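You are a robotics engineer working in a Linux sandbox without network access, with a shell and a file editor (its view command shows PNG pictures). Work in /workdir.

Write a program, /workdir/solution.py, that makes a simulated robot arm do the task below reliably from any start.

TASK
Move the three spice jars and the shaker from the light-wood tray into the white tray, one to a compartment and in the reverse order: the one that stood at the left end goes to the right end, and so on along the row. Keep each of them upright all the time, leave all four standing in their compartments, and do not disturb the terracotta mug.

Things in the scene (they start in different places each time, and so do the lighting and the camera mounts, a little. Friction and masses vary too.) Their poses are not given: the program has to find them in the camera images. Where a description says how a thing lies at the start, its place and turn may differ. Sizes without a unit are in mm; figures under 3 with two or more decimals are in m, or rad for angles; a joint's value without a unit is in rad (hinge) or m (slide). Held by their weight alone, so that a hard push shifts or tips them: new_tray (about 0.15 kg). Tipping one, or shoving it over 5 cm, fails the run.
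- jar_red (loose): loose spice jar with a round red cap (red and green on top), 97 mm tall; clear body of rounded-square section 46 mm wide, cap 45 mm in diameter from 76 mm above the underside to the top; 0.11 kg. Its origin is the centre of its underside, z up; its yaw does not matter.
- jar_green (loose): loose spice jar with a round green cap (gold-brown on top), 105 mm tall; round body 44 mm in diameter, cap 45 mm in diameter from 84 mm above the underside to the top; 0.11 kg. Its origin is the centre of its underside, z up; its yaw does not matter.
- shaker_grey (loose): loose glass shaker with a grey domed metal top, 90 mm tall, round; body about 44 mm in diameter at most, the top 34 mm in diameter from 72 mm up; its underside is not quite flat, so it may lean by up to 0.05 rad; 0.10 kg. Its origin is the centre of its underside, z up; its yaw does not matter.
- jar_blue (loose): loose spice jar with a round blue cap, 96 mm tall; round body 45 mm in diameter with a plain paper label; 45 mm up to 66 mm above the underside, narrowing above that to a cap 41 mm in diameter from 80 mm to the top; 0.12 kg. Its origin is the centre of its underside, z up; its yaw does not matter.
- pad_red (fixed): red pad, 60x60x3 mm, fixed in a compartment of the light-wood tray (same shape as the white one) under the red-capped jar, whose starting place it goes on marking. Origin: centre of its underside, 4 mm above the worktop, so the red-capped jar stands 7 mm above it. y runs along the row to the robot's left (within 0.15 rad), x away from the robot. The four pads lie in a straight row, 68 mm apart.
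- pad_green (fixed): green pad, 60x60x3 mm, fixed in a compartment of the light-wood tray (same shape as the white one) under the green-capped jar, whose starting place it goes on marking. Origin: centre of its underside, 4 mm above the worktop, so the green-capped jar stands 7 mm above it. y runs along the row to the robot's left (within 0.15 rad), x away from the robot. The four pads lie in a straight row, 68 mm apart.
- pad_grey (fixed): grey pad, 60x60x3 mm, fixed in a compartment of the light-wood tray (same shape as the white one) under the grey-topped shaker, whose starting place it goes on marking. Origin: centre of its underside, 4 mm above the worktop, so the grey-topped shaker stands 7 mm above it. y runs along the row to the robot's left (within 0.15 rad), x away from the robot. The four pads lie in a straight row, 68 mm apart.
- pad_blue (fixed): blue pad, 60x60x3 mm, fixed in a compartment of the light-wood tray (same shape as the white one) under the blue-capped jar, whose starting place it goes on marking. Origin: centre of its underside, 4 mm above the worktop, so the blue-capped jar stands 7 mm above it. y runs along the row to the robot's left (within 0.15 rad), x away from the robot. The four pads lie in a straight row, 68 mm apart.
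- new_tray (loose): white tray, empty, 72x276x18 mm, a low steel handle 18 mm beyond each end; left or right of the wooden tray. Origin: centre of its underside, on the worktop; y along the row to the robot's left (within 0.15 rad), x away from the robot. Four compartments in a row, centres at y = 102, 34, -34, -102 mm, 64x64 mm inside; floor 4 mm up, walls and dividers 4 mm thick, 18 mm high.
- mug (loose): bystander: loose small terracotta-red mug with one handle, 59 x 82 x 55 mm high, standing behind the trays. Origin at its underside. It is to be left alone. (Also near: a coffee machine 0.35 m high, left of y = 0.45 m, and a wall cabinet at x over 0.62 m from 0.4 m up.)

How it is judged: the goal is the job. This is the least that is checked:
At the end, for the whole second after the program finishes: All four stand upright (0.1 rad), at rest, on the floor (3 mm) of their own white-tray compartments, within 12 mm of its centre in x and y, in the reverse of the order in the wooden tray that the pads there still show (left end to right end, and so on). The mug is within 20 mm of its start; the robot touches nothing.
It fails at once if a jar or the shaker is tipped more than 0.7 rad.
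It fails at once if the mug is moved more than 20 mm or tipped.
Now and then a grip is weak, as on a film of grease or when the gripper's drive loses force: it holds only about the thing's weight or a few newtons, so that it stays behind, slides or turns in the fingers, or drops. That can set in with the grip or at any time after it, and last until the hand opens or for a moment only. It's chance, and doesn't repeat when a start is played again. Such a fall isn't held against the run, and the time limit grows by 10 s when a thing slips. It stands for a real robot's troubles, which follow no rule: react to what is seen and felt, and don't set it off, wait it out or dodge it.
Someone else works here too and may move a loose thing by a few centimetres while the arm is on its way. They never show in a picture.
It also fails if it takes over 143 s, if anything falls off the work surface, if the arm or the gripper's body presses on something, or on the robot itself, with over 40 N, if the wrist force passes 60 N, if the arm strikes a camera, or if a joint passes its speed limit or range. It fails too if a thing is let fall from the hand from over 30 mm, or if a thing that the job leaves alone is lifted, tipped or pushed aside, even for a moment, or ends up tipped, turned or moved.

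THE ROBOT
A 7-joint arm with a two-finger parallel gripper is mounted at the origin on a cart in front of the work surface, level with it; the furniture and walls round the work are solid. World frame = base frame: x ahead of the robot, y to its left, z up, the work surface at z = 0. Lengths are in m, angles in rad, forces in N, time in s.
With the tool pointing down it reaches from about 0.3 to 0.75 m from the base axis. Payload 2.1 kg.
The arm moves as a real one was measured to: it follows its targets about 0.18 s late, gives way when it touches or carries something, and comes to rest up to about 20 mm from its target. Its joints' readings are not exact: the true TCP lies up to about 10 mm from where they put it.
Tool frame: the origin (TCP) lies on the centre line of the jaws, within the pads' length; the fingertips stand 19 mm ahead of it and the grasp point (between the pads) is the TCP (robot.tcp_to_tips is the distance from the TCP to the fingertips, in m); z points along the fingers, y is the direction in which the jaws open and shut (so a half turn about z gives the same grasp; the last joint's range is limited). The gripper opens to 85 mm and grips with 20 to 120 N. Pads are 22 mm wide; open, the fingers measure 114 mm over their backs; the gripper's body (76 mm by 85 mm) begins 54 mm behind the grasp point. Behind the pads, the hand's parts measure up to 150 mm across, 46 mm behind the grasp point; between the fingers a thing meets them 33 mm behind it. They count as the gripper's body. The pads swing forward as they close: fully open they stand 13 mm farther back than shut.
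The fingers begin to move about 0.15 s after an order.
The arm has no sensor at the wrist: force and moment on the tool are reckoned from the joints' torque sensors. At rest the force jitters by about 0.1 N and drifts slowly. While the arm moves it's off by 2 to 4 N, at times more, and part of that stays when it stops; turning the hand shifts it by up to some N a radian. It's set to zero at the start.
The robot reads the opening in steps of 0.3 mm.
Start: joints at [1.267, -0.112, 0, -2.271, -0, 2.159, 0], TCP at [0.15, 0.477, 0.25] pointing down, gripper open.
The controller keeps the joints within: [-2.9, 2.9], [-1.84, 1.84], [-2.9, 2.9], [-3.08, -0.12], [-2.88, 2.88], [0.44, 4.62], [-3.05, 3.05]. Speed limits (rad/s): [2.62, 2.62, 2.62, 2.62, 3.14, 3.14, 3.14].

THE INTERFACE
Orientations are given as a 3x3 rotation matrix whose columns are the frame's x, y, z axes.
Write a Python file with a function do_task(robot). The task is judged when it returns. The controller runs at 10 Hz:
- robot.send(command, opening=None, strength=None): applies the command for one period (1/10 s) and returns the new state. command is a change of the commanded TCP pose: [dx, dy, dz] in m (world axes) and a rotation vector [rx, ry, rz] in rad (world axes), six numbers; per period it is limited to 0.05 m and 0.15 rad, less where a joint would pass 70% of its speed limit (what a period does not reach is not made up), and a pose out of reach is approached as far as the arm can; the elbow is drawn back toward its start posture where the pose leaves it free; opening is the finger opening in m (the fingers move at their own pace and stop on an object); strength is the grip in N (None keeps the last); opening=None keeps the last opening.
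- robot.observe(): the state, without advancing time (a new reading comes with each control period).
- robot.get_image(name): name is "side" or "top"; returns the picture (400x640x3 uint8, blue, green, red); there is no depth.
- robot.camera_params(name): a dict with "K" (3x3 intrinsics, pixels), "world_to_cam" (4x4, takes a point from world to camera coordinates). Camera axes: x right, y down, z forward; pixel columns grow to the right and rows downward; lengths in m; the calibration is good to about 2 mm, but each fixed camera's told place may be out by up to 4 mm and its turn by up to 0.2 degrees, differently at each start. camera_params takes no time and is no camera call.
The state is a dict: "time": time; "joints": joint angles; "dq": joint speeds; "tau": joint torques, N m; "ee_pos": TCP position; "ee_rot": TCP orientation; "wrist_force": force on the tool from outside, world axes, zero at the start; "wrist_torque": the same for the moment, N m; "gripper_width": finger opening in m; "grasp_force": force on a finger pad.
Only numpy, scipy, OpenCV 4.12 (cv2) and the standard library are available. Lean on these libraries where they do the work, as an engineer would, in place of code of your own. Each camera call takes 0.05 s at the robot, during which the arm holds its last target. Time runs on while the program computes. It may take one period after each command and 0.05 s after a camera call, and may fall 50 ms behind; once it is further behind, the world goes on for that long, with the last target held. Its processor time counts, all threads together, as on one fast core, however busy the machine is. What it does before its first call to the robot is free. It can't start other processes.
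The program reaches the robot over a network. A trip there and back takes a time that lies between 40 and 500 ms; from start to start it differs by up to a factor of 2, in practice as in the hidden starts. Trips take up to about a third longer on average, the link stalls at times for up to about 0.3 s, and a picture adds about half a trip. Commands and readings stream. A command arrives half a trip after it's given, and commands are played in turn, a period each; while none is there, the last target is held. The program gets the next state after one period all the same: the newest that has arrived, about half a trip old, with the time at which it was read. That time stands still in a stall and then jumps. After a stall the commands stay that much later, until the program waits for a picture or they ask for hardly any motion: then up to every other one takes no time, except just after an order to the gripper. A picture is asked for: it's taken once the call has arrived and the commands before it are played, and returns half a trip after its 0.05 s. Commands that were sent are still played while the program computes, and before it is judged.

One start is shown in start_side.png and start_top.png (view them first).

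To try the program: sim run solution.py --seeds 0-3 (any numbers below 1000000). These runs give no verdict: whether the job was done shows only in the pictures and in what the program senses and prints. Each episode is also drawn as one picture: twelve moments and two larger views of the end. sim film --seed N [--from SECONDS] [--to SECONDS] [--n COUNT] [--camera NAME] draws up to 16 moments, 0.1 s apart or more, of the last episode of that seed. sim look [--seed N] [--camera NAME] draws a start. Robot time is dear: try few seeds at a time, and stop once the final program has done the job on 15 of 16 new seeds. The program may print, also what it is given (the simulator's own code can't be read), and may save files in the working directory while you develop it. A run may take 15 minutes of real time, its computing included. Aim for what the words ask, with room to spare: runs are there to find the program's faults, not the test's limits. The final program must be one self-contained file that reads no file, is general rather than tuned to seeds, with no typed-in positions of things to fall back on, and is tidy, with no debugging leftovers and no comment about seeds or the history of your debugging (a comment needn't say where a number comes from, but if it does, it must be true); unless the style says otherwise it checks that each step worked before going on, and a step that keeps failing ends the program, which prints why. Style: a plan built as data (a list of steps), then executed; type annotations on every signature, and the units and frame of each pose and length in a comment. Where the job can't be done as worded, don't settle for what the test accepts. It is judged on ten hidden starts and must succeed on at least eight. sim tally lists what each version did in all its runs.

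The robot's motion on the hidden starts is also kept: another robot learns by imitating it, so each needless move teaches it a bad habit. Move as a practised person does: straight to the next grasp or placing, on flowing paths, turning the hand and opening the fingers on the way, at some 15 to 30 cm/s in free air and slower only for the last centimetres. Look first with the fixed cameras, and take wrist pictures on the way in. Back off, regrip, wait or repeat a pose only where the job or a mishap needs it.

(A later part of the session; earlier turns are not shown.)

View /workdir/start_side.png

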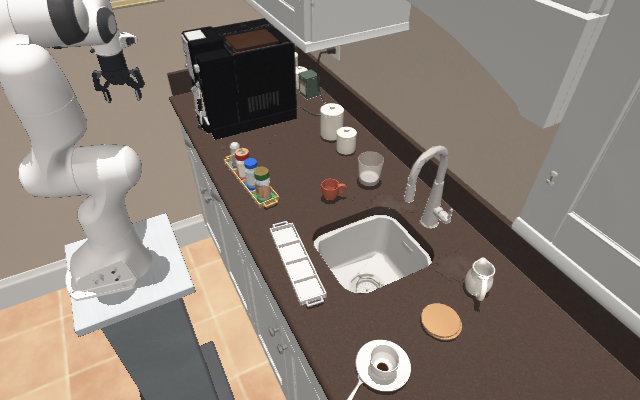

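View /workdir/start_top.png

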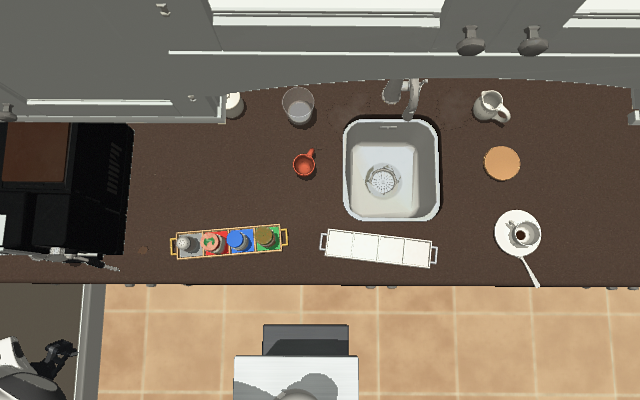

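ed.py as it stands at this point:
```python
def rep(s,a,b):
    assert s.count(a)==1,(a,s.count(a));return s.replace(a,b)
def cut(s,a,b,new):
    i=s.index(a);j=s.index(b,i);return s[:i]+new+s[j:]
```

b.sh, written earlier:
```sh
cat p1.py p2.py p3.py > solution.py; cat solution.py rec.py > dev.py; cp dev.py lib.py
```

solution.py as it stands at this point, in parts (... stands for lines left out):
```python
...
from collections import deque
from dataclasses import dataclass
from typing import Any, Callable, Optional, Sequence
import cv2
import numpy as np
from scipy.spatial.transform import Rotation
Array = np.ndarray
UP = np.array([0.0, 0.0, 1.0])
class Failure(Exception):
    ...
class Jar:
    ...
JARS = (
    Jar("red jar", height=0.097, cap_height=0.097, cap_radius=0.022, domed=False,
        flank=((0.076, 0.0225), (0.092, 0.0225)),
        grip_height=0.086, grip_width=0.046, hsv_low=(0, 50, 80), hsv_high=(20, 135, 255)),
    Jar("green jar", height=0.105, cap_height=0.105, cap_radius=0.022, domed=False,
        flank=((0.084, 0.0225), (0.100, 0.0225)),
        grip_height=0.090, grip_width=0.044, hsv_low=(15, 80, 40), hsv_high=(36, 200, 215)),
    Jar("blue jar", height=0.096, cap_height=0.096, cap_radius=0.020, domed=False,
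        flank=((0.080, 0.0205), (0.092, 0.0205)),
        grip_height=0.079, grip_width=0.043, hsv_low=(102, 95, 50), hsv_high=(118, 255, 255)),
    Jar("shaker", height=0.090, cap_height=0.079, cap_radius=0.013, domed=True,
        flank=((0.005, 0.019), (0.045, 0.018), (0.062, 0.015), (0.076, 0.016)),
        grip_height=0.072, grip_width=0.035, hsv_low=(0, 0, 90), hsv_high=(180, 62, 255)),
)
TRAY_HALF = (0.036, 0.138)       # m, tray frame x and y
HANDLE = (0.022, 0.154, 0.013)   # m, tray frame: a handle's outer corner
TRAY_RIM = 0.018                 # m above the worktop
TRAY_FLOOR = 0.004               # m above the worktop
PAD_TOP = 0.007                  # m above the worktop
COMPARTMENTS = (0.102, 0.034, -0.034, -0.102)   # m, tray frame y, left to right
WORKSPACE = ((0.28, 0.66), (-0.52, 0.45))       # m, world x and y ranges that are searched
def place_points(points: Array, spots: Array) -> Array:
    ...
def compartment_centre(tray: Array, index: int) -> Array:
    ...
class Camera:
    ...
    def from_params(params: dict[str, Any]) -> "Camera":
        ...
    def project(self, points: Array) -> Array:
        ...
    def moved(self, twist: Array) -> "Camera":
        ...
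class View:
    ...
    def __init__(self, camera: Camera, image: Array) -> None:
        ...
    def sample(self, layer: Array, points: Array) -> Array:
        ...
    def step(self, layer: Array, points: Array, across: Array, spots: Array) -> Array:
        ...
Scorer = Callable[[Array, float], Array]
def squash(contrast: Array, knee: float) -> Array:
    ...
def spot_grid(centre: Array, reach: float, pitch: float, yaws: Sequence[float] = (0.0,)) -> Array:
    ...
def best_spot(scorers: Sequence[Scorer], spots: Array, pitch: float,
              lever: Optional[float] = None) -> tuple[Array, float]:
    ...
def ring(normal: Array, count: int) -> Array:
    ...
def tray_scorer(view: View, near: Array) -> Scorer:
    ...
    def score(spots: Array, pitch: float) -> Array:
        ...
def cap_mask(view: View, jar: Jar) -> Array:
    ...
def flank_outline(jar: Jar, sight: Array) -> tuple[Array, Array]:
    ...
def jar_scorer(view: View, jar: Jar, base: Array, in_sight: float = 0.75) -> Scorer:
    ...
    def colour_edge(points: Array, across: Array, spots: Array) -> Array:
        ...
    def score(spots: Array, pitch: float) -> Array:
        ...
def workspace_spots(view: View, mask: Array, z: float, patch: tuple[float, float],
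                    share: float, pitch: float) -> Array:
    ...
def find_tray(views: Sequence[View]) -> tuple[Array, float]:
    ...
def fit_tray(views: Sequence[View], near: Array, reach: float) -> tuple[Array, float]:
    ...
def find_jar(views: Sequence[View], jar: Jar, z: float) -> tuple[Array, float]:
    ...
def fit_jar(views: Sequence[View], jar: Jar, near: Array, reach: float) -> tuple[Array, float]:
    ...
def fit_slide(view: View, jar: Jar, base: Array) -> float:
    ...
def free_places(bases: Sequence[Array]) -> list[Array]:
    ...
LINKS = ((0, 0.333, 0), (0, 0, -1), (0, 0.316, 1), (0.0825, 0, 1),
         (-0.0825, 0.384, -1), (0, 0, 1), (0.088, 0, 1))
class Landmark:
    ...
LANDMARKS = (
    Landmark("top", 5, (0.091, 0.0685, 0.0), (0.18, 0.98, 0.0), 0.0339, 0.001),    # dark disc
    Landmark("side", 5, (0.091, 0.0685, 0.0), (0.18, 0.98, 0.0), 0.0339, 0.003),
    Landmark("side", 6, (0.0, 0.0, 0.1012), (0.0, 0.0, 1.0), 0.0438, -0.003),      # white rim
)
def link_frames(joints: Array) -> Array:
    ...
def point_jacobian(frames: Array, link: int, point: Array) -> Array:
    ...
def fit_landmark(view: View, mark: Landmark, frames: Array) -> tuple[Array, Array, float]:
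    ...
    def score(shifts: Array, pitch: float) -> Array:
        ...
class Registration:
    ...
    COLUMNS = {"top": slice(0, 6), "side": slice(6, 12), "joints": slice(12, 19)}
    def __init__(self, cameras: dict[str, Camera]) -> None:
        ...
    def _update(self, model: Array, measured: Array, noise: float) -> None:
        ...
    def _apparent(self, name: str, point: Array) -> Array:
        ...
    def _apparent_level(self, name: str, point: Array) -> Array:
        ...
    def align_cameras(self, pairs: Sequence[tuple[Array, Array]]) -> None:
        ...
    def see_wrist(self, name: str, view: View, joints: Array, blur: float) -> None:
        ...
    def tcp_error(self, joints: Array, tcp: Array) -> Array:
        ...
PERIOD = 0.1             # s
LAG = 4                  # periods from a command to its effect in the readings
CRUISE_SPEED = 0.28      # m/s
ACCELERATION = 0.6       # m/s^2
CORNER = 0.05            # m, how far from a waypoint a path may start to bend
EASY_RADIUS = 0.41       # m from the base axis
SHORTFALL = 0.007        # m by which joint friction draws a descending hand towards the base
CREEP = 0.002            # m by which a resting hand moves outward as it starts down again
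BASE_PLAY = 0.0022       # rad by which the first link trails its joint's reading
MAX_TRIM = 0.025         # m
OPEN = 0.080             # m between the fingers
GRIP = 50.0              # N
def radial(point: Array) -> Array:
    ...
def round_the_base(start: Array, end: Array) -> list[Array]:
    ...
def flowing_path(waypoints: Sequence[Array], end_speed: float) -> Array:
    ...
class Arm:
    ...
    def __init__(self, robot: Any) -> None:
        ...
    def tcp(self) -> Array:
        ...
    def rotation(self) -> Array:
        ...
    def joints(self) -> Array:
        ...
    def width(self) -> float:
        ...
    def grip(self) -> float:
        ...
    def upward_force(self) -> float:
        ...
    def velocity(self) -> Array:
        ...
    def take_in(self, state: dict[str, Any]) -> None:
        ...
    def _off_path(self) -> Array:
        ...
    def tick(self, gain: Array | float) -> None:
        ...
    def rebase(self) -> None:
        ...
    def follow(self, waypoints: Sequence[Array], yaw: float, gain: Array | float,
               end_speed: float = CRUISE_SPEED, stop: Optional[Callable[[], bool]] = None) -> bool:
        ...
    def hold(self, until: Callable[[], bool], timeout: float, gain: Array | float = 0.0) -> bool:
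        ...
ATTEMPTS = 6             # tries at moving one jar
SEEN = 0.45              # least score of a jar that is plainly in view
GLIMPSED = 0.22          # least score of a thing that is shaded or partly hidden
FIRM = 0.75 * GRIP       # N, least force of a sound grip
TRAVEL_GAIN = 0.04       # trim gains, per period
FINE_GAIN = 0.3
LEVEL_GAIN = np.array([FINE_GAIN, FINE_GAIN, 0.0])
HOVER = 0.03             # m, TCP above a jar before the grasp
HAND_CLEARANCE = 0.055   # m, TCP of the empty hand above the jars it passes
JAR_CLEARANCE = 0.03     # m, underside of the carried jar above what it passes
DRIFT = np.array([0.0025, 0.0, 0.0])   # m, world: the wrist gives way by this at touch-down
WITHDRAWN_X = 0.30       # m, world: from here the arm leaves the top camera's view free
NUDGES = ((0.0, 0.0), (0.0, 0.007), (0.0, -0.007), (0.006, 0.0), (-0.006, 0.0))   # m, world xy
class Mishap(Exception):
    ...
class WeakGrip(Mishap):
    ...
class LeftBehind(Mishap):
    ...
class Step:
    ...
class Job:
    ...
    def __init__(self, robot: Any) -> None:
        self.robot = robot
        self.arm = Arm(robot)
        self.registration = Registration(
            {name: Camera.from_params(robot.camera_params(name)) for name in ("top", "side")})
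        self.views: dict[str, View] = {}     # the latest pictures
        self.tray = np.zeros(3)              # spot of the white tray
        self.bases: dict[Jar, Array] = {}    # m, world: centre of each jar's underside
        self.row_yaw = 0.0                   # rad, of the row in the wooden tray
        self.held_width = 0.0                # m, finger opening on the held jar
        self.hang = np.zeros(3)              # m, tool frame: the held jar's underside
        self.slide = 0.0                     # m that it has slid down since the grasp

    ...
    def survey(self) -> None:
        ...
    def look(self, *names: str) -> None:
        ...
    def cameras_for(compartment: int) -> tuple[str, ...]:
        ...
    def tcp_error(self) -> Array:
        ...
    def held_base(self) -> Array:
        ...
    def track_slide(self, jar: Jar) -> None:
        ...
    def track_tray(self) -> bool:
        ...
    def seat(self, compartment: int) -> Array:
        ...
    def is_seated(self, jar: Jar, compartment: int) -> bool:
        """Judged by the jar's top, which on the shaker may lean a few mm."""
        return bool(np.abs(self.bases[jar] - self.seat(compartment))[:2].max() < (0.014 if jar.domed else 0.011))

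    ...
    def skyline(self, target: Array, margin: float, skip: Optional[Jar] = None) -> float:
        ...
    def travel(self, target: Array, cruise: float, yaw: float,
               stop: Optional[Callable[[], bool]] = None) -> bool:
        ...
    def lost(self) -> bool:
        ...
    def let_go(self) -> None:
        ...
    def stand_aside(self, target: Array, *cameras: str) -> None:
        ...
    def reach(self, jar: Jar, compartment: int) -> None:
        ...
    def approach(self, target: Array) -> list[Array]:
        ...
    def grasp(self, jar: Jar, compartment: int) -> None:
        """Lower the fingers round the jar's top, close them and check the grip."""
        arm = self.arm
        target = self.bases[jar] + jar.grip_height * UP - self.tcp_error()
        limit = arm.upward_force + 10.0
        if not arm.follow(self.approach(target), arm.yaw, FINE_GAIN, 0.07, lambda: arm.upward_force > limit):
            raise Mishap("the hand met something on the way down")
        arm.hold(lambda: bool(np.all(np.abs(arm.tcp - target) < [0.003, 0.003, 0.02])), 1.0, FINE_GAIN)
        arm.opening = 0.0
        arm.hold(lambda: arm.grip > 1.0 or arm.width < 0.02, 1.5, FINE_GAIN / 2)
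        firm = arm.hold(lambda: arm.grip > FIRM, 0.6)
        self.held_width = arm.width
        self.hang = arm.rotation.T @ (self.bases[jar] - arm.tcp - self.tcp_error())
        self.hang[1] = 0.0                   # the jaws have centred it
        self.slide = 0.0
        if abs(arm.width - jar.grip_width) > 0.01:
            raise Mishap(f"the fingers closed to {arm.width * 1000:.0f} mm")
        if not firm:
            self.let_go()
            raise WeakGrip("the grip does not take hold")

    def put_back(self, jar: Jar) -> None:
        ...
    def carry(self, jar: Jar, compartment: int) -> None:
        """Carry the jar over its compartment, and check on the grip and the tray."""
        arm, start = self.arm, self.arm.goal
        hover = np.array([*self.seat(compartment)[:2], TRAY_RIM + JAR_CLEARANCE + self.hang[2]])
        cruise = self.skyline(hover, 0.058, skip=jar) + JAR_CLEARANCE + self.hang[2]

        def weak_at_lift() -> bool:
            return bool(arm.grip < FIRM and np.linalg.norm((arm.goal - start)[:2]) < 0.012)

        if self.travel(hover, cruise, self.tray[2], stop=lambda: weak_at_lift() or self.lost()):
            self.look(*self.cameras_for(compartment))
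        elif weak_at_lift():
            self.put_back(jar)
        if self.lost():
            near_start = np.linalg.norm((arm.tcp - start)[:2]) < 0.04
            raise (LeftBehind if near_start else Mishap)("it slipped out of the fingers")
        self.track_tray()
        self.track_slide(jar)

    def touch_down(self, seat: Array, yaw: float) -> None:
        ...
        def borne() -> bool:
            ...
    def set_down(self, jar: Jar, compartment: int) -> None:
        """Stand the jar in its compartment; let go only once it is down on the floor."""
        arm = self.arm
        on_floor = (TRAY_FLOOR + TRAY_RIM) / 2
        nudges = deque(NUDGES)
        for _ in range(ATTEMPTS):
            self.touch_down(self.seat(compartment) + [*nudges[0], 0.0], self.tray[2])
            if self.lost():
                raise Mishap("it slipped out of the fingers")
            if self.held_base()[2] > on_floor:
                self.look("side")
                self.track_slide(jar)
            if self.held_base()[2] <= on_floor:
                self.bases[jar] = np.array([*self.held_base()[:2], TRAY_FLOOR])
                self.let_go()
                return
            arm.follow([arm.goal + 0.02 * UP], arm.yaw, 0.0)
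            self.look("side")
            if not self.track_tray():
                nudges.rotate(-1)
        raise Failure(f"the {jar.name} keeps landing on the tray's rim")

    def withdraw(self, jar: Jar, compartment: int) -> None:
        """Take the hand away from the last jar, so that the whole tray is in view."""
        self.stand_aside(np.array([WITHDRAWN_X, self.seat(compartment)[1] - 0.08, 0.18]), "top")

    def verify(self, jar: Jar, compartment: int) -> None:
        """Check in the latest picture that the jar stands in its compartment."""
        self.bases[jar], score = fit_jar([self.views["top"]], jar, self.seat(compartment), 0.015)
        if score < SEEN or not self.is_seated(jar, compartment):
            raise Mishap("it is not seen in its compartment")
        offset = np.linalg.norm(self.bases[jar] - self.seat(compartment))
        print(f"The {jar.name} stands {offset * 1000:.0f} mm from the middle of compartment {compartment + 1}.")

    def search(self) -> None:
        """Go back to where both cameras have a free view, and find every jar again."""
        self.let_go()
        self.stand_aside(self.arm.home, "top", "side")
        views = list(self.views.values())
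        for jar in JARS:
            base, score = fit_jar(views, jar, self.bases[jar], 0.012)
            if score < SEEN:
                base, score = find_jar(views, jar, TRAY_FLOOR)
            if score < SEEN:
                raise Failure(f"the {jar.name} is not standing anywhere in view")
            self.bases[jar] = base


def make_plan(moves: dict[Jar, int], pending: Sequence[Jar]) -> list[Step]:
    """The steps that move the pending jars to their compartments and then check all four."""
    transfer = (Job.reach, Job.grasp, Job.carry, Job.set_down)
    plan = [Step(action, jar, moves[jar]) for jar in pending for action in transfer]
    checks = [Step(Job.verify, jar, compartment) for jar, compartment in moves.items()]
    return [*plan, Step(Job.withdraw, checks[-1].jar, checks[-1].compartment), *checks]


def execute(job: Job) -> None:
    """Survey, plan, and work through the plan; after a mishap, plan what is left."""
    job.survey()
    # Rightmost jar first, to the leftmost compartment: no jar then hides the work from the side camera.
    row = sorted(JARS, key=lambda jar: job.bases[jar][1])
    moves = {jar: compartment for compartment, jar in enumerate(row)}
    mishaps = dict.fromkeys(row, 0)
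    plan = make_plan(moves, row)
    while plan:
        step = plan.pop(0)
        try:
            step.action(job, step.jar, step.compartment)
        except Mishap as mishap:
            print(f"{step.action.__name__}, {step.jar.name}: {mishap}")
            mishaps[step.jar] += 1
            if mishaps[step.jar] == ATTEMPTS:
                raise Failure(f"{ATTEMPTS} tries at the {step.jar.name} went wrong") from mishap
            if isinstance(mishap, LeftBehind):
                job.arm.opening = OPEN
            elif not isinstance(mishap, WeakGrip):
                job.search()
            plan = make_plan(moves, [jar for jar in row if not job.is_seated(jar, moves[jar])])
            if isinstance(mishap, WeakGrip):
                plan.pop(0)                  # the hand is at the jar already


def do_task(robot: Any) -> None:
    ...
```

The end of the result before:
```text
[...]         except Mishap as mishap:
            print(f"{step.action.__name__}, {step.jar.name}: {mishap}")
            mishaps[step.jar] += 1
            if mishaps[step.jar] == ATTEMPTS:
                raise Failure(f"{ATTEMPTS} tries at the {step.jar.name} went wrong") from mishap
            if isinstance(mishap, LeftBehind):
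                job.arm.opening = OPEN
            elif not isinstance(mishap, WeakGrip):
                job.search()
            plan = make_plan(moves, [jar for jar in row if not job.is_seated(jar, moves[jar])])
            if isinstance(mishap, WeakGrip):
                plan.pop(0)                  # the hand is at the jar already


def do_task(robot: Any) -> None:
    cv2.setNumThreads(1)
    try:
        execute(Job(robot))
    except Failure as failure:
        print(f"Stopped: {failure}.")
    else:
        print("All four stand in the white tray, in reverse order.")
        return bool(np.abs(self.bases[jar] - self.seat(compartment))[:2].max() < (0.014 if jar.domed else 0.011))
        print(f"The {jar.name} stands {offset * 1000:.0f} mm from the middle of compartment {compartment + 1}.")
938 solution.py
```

```bash
cd /workdir; python3 - <<'E'
from ed import *
s=open('p3.py').read()
s=rep(s,'''        return bool(np.abs(self.bases[jar] - self.seat(compartment))[:2].max() < (0.014 if jar.domed else 0.011))''','''        offset = np.abs(self.bases[jar] - self.seat(compartment))[:2].max()
        return bool(offset < (0.014 if jar.domed else 0.011))''')
s=rep(s,"stands {offset * 1000:.0f} mm from the middle of compartment {compartment + 1}.","is in compartment {compartment + 1}, {offset * 1000:.0f} mm off centre.")
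s=rep(s,"if score < SEEN or not self.is_seated","if score < 0.8 * SEEN or not self.is_seated")
s=rep(s,"fit_jar(views, jar, self.bases[jar], 0.012)",'fit_jar([self.views["top"]], jar, self.bases[jar], 0.01)')
s=rep(s,"\n    # Looking","        self.weakened = False                # whether its grip was felt to weaken on the way\n\n    # Looking")
s=rep(s,"        self.slide = 0.0\n","        self.slide, self.weakened = 0.0, False\n")
s=rep(s,'''        if self.travel(hover, cruise, self.tray[2], stop=lambda: weak_at_lift() or self.lost()):''','''        def watch_grip() -> bool:
            self.weakened |= arm.grip < FIRM
            return weak_at_lift() or self.lost()

        if self.travel(hover, cruise, self.tray[2], stop=watch_grip):''')
s=rep(s,"        nudges = deque(NUDGES)\n        for _ in range(ATTEMPTS):\n            self.touch_down(self.seat(compartment) + [*nudges[0], 0.0]","        tried = 0\n        for _ in range(len(NUDGES) + 2):\n            self.touch_down(self.seat(compartment) + [*NUDGES[tried % len(NUDGES)], 0.0]")
s=rep(s,'''            if self.held_base()[2] <= on_floor:
''','''            # Stopping high wherever it is tried, after a weak grip, means that it has slid.
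            if self.held_base()[2] <= on_floor or (self.weakened and tried == len(NUDGES)):
''')
s=rep(s,'''            if not self.track_tray():
                nudges.rotate(-1)
''','''            tried = 0 if self.track_tray() else tried + 1
''')
s=cut(s,"    checks = [Step","def execute",'''    if pending:
        plan.append(Step(Job.withdraw, pending[-1], len(COMPARTMENTS) - 1))
    return plan + [Step(Job.verify, jar, compartment) for jar, compartment in moves.items()]


''')
s=rep(s,"Take the hand away from the last jar, so that","Take the hand back past the end compartment, so that")
open('p3.py','w').write(s)
E
sh b.sh; sim run solution.py --seeds 200-207 > o1.txt; grep -v -E "drawn|printed" o1.txt | sed 's/peaks (.*limit)://'; grep drawn o1.txt | head -1
```

```text
seed 200: ran (49.03 s, 0.73 s of it while the program computed)
   {'wrist_N': 9.5, 'joint_speed': 0.23}
    carry, green jar: the grip gave way
    The blue jar is in compartment 1, 2 mm off centre.
    The green jar is in compartment 2, 2 mm off centre.
    The red jar is in compartment 3, 4 mm off centre.
    The shaker is in compartment 4, 2 mm off centre.
    All four stand in the white tray, in reverse order.
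seed 201: ran (50.89 s, 0.72 s of it while the program computed)
   {'wrist_N': 8.54, 'joint_speed': 0.25}
    carry, blue jar: the grip gave way
    The blue jar is in compartment 1, 6 mm off centre.
    The green jar is in compartment 2, 1 mm off centre.
    The shaker is in compartment 3, 5 mm off centre.
    The red jar is in compartment 4, 6 mm off centre.
    All four stand in the white tray, in reverse order.
seed 202: ran (50.35 s, 0.71 s of it while the program computed)
   {'wrist_N': 9.1, 'joint_speed': 0.25}
    carry, red jar: the grip gave way
    carry, blue jar: the grip gave way
    The red jar is in compartment 1, 1 mm off centre.
    The blue jar is in compartment 2, 2 mm off centre.
    The green jar is in compartment 3, 5 mm off centre.
    The shaker is in compartment 4, 5 mm off centre.
    All four stand in the white tray, in reverse order.
seed 203: ran (46.74 s, 0.62 s of it while the program computed)
   {'wrist_N': 9.11, 'joint_speed': 0.25}; upsets: ['new_tray was moved 23 mm at 7.3 s']
    carry, red jar: the grip gave way
    The green jar is in compartment 1, 5 mm off centre.
    The shaker is in compartment 2, 3 mm off centre.
    The blue jar is in compartment 3, 5 mm off centre.
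    The red jar is in compartment 4, 6 mm off centre.
    All four stand in the white tray, in reverse order.
seed 204: ran (49.46 s, 0.68 s of it while the program computed)
   {'wrist_N': 9.55, 'joint_speed': 0.24}
    verify, shaker: it is not seen in its compartment
    The shaker is in compartment 1, 5 mm off centre.
    The red jar is in compartment 2, 3 mm off centre.
    The blue jar is in compartment 3, 4 mm off centre.
    The green jar is in compartment 4, 6 mm off centre.
    All four stand in the white tray, in reverse order.
seed 205: ran (49.98 s, 0.5 s of it while the program computed)
   {'wrist_N': 9.94, 'joint_speed': 0.24}; upsets: ['new_tray was moved 21 mm at 7.8 s']
    carry, green jar: it slipped out of the fingers
    The blue jar is in compartment 1, 3 mm off centre.
    The red jar is in compartment 2, 3 mm off centre.
    The shaker is in compartment 3, 4 mm off centre.
    The green jar is in compartment 4, 8 mm off centre.
    All four stand in the white tray, in reverse order.
seed 206: ran (46.04 s, 0.71 s of it while the program computed)
   {'wrist_N': 9.4, 'joint_speed': 0.25}; upsets: ['new_tray was moved 22 mm at 7.9 s']
    The blue jar is in compartment 1, 2 mm off centre.
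    The red jar is in compartment 2, 3 mm off centre.
    The shaker is in compartment 3, 3 mm off centre.
    The green jar is in compartment 4, 6 mm off centre.
    All four stand in the white tray, in reverse order.
seed 207: ran (46.15 s, 0.64 s of it while the program computed)
   {'wrist_N': 8.85, 'joint_speed': 0.26}; upsets: ['new_tray was moved 16 mm at 7.1 s']
    carry, blue jar: the grip gave way
    The red jar is in compartment 1, 2 mm off centre.
    The blue jar is in compartment 2, 4 mm off centre.
    The shaker is in compartment 3, 4 mm off centre.
    The green jar is in compartment 4, 6 mm off centre.
    All four stand in the white tray, in reverse order.
8 run
seed 200 drawn, picture: /workdir/pics/film_74_200.png
```

```bash
cd /workdir; cat > m.py <<'E'
import sys,re,cv2,numpy as np
fs=[f for o in sys.argv[1:] for f in re.findall(r'/workdir/pics/\S+png',open(o).read())];r=[]
for f in fs:
    im=cv2.imread(f);a=cv2.resize(im[830:1000,110:500],None,fx=1.8,fy=1.8,interpolation=cv2.INTER_CUBIC);b=cv2.resize(im[820:1040,780:970],(264,306),interpolation=cv2.INTER_CUBIC)
    cv2.putText(a,f[-7:-4],(5,25),0,.8,(0,255,255),2);r.append(np.hstack([a,b]))
cv2.imwrite('t.png',np.vstack([np.hstack(r[i:i+2]) for i in range(0,len(r),2)]))
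E
python3 m.py o1.txt; sim film --seed 204 --from 41 --to 46 --n 6 --camera top
```

View /workdir/t.png

```text
picture: /workdir/pics/part_0_204.png
```

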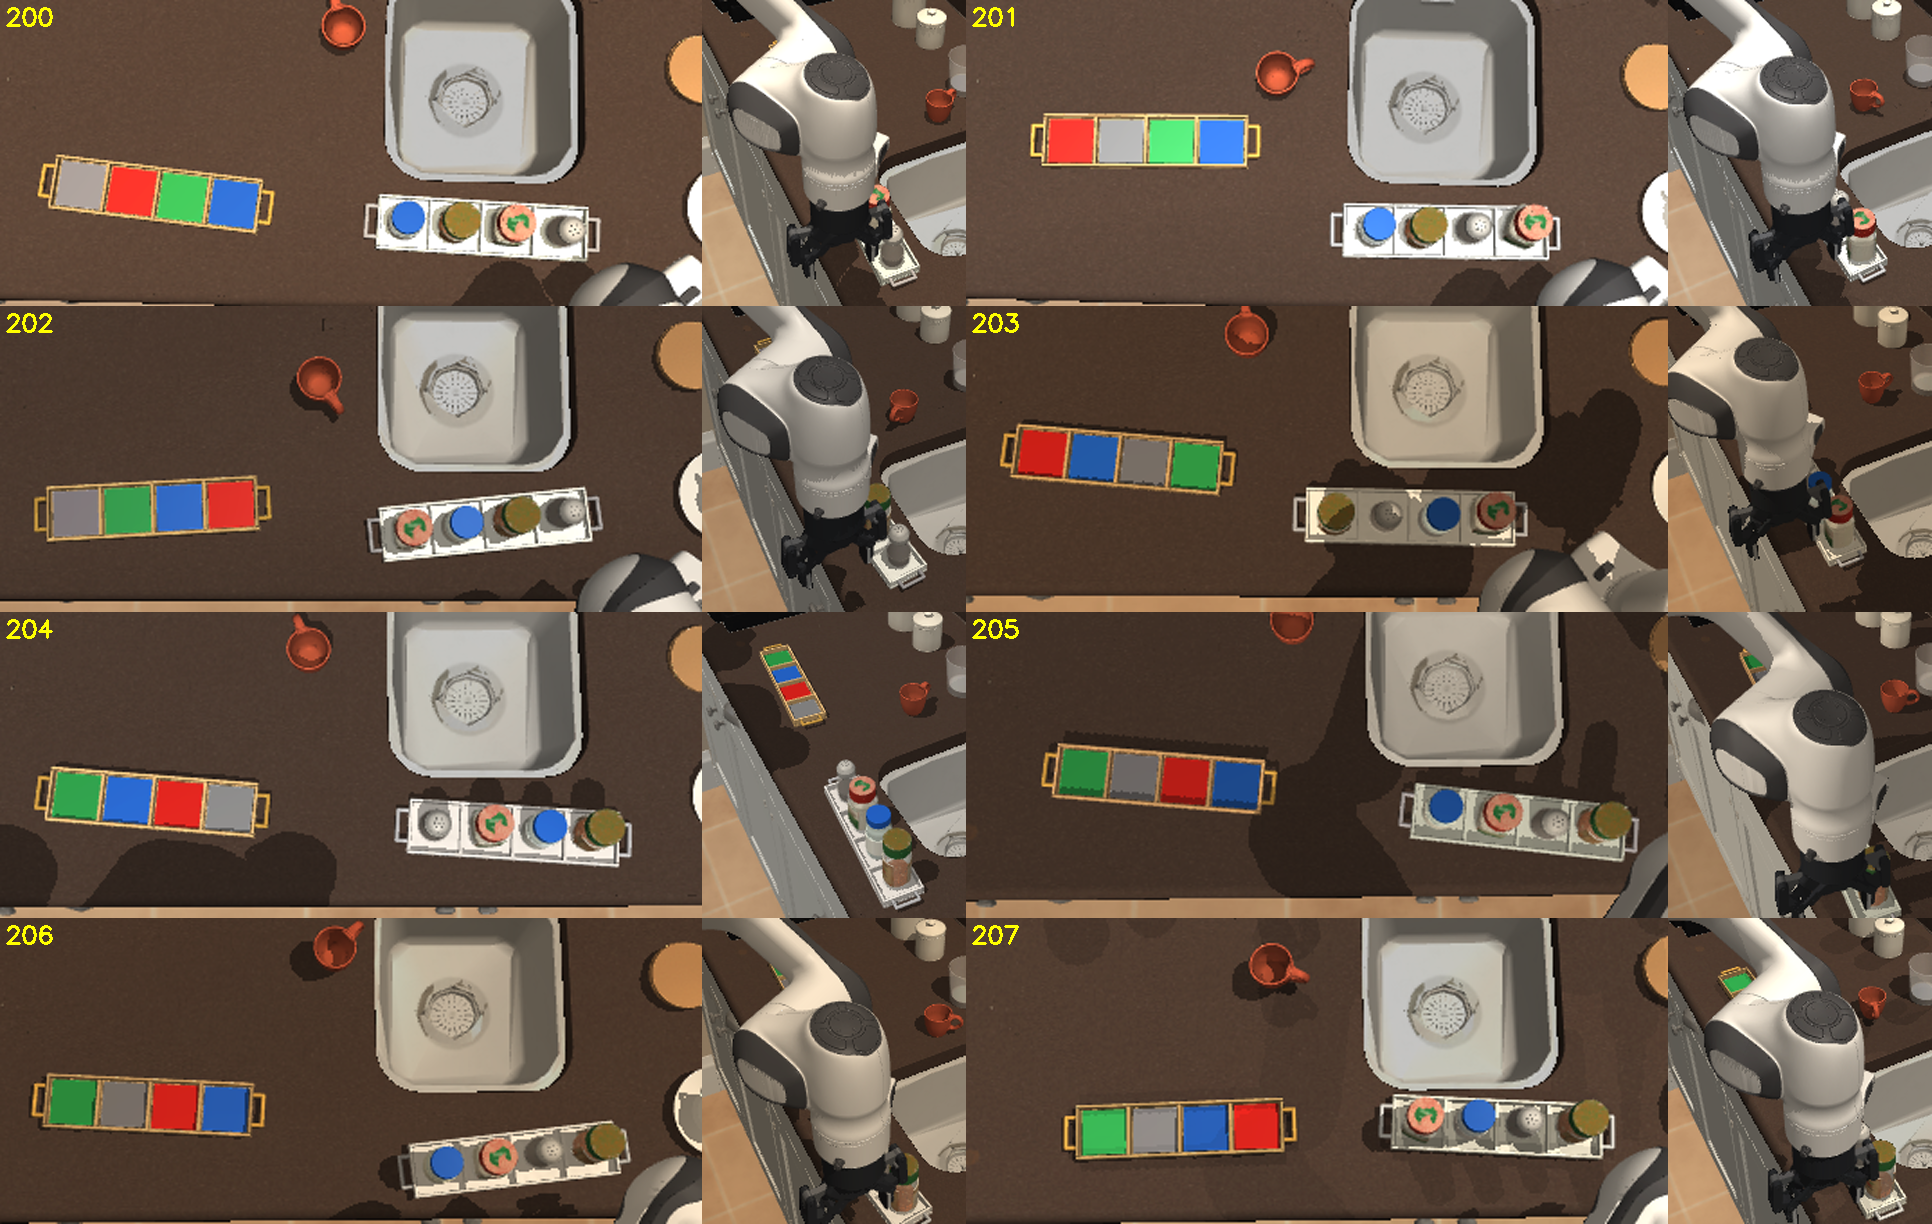

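View /workdir/pics/part_0_204.png

```bash
cd /workdir; sim run solution.py --seeds 208-215 > o2.txt; grep -v -E "drawn|printed" o2.txt | sed 's/peaks (.*limit)://'; python3 m.py o2.txt; sim tally | tail -12
```

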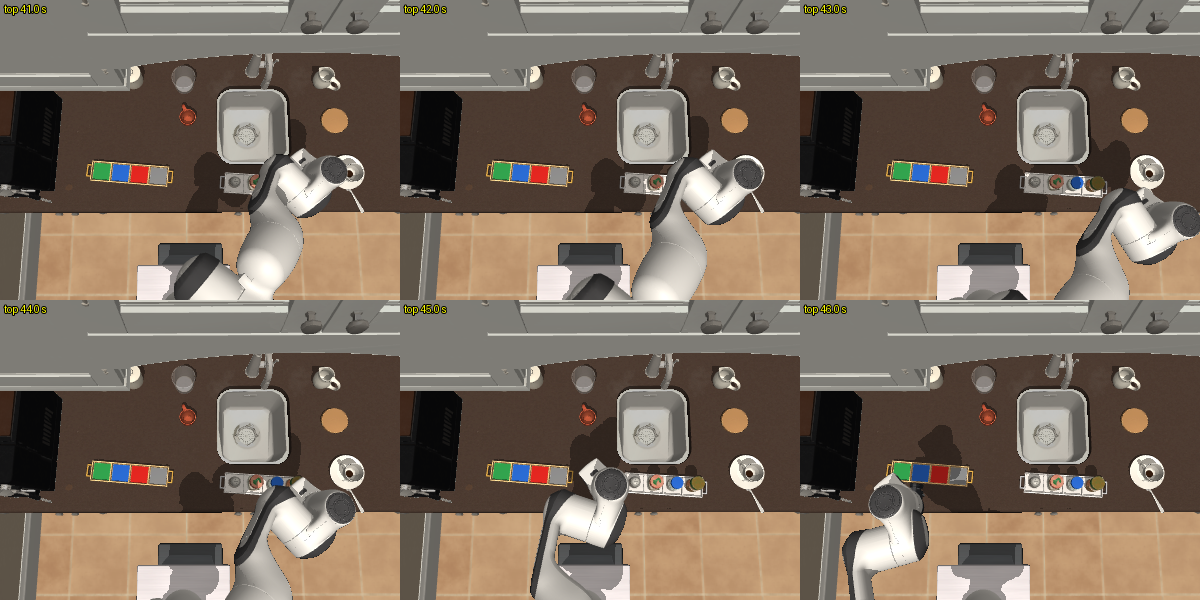

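```text
seed 208: ran (45.61 s, 0.77 s of it while the program computed)
   {'wrist_N': 9.51, 'joint_speed': 0.27}
    The shaker is in compartment 1, 5 mm off centre.
    The green jar is in compartment 2, 2 mm off centre.
    The red jar is in compartment 3, 3 mm off centre.
    The blue jar is in compartment 4, 5 mm off centre.
    All four stand in the white tray, in reverse order.
seed 209: ran (48.29 s, 0.72 s of it while the program computed)
   {'wrist_N': 8.33, 'joint_speed': 0.34}
    The shaker is in compartment 1, 6 mm off centre.
    The green jar is in compartment 2, 3 mm off centre.
    The red jar is in compartment 3, 2 mm off centre.
    The blue jar is in compartment 4, 2 mm off centre.
    All four stand in the white tray, in reverse order.
seed 210: ran (47.89 s, 0.68 s of it while the program computed)
   {'wrist_N': 8.77, 'joint_speed': 0.33}; upsets: ['new_tray was moved 23 mm at 9.8 s']
    carry, blue jar: the grip gave way
    The red jar is in compartment 1, 7 mm off centre.
    The blue jar is in compartment 2, 5 mm off centre.
    The green jar is in compartment 3, 0 mm off centre.
    The shaker is in compartment 4, 8 mm off centre.
    All four stand in the white tray, in reverse order.
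seed 211: ran (45.91 s, 0.66 s of it while the program computed)
   {'wrist_N': 10.07, 'joint_speed': 0.28}; upsets: ['new_tray was moved 22 mm at 7.5 s']
    carry, blue jar: the grip gave way
    The shaker is in compartment 1, 5 mm off centre.
    The blue jar is in compartment 2, 3 mm off centre.
    The green jar is in compartment 3, 3 mm off centre.
    The red jar is in compartment 4, 3 mm off centre.
    All four stand in the white tray, in reverse order.
seed 212: ran (47.06 s, 0.53 s of it while the program computed)
   {'wrist_N': 9.01, 'joint_speed': 0.34}
    The blue jar is in compartment 1, 3 mm off centre.
    The green jar is in compartment 2, 1 mm off centre.
    The red jar is in compartment 3, 2 mm off centre.
    The shaker is in compartment 4, 4 mm off centre.
    All four stand in the white tray, in reverse order.
seed 213: ran (47.18 s, 0.68 s of it while the program computed)
   {'wrist_N': 9.27, 'joint_speed': 0.33}
    The blue jar is in compartment 1, 4 mm off centre.
    The red jar is in compartment 2, 4 mm off centre.
    The shaker is in compartment 3, 7 mm off centre.
    The green jar is in compartment 4, 2 mm off centre.
    All four stand in the white tray, in reverse order.
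seed 214: ran (43.26 s, 0.7 s of it while the program computed)
   {'wrist_N': 9.41, 'joint_speed': 0.25}; upsets: ['new_tray was moved 24 mm at 6.8 s']
    The blue jar is in compartment 1, 1 mm off centre.
    The green jar is in compartment 2, 2 mm off centre.
    The red jar is in compartment 3, 3 mm off centre.
    The shaker is in compartment 4, 4 mm off centre.
    All four stand in the white tray, in reverse order.
seed 215: ran (43.38 s, 0.68 s of it while the program computed)
   {'wrist_N': 8.49, 'joint_speed': 0.28}; upsets: ['new_tray was moved 25 mm at 7.1 s']
    The blue jar is in compartment 1, 5 mm off centre.
    The red jar is in compartment 2, 2 mm off centre.
    The green jar is in compartment 3, 2 mm off centre.
    The shaker is in compartment 4, 6 mm off centre.
    All four stand in the white tray, in reverse order.
8 run
version 1, cap.py: 2 runs, on seeds 0-1; peak wrist force 0 N, highest fall 0 mm, largest shift of a thing to be left alone 0 mm
version 2, cap.py: 8 runs, on seeds 2-9; peak wrist force 0 N, highest fall 0 mm, largest shift of a thing to be left alone 0 mm
version 3, ex1.py: 1 runs, on seeds 0; peak wrist force 1 N, highest fall 0 mm, largest shift of a thing to be left alone 0 mm
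version 4, dev.py: 3 runs, on seeds 0-2; peak wrist force 10 N, highest fall 1 mm, largest shift of a thing to be left alone 0 mm
version 5, dev.py: 4 runs, on seeds 2-5; peak wrist force 10 N, highest fall 0 mm, largest shift of a thing to be left alone 0 mm
version 6, dev.py: 8 runs, on seeds 6-13; peak wrist force 10 N, highest fall 12 mm, largest shift of a thing to be left alone 0 mm
version 7, cap.py: 24 runs, on seeds 100-123; peak wrist force 0 N, highest fall 0 mm, largest shift of a thing to be left alone 0 mm
version 8, dev.py: 12 runs, on seeds 14-25; peak wrist force 12 N, highest fall 0 mm, largest shift of a thing to be left alone 0 mm
version 9, inj.py: 4 runs, on seeds 14-17; peak wrist force 15 N, highest fall 0 mm, largest shift of a thing to be left alone 0 mm
version 10, solution.py as it stands: 16 runs, on seeds 200-215; peak wrist force 10 N, highest fall 0 mm, largest shift of a thing to be left alone 0 mm
```

View /workdir/t.png

```bash
cd /workdir; python3 - <<'E'
import ast,re
s=open('solution.py').read();t=ast.parse(s)
for n in ast.walk(t):
    if isinstance(n,ast.FunctionDef):
        if n.returns is None or any(a.annotation is None and a.arg!='self' for a in n.args.args):print('unannotated',n.name)
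        if len(re.findall(r'\b'+n.name+r'\b',s))<2:print('single use',n.name)
for c in set(re.findall(r'^([A-Z_]+) =',s,re.M)):
    if len(re.findall(r'\b'+c+r'\b',s))<2:print('unused',c)
E
grep -n -i -E "seed|pickle|open\(|dbg" solution.py; head -16 solution.py
```

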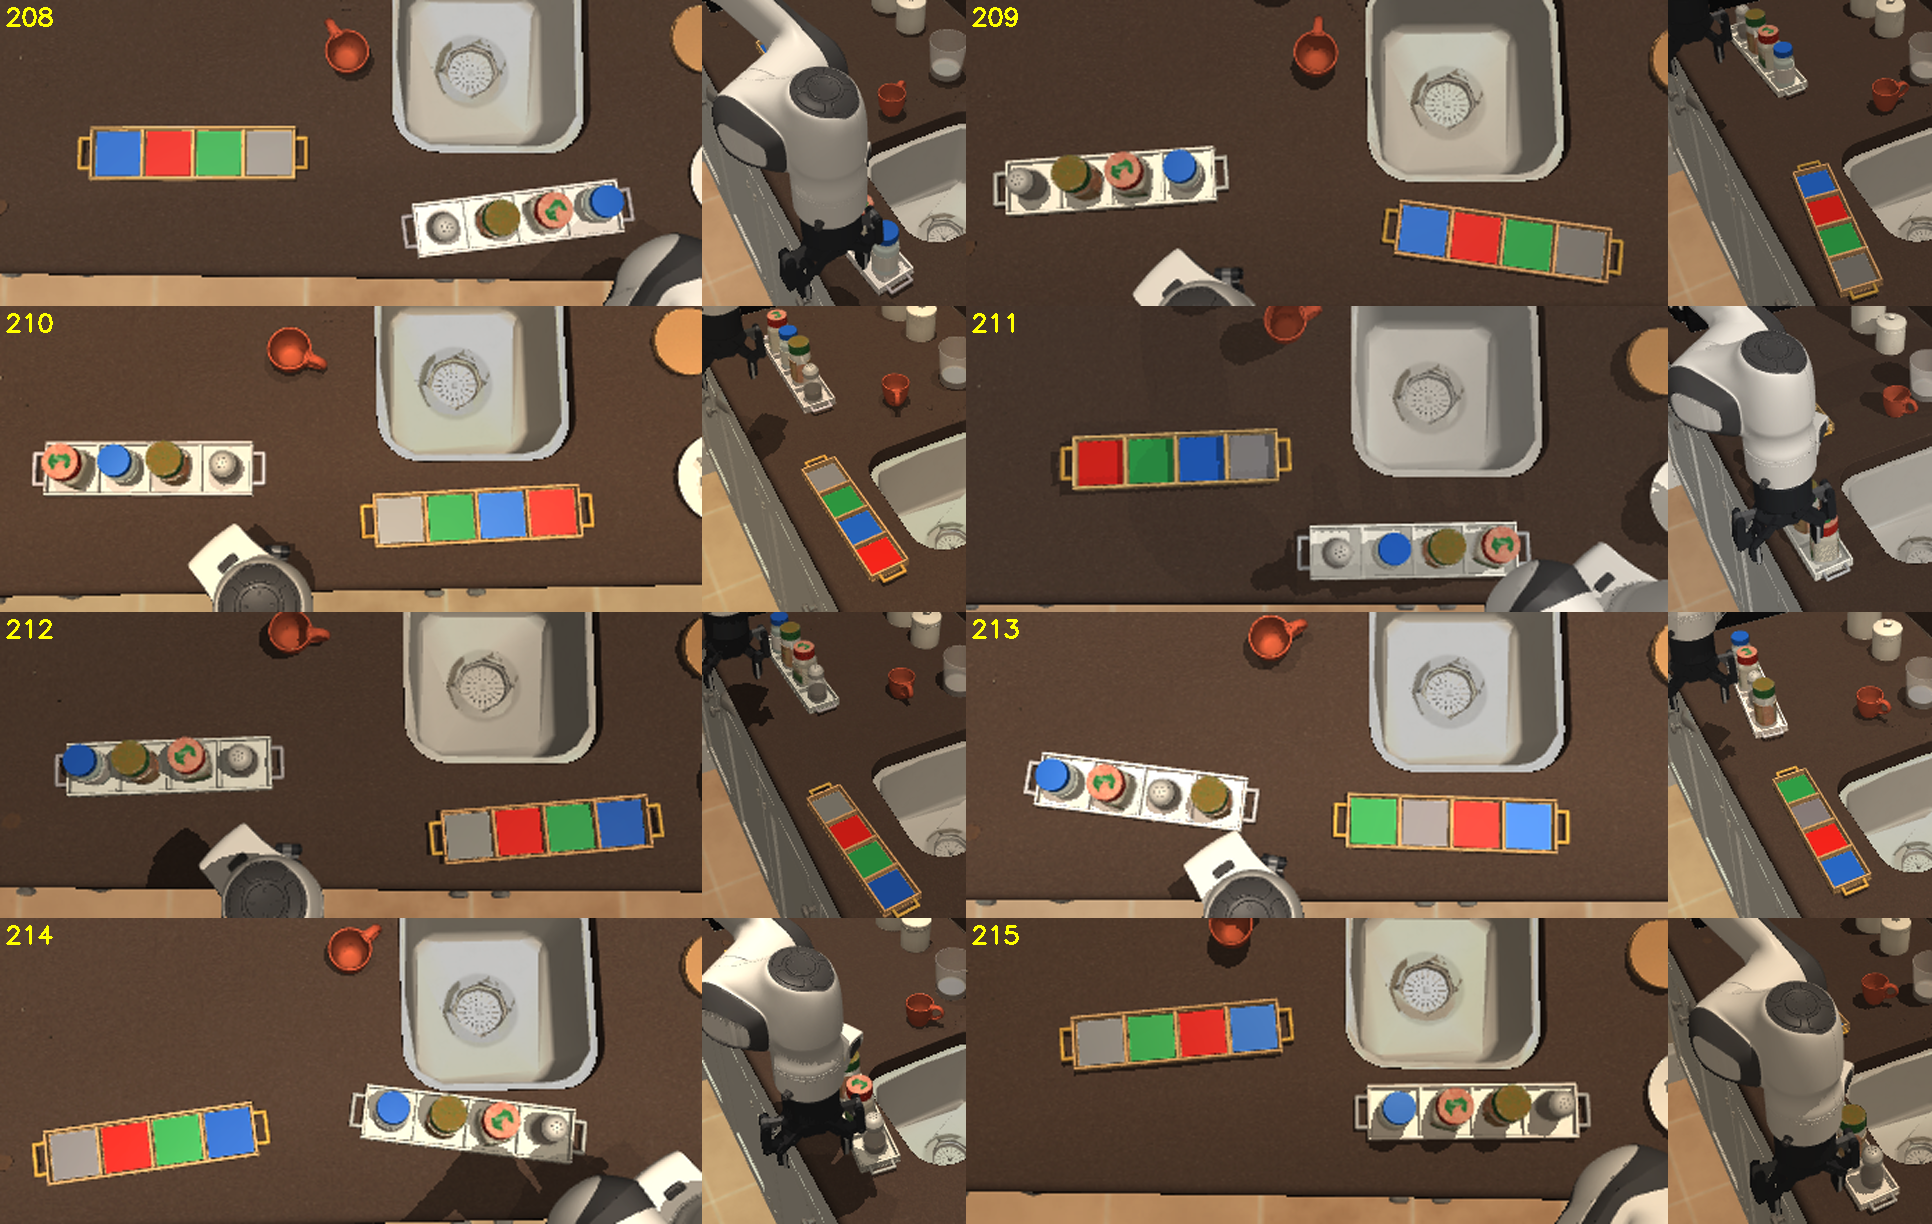

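```text
single use do_task
"""Move three spice jars and a shaker into the white tray, in reverse order.

Lengths are in m, angles in rad, forces in N and times in s. Poses are in the
world (robot base) frame unless a comment names another frame. A "spot" is a
pose in the horizontal plane: [x, y, yaw].
"""
from collections import deque
from dataclasses import dataclass
from typing import Any, Callable, Optional, Sequence

import cv2
import numpy as np
from scipy.spatial.transform import Rotation

Array = np.ndarray
UP = np.array([0.0, 0.0, 1.0])
```

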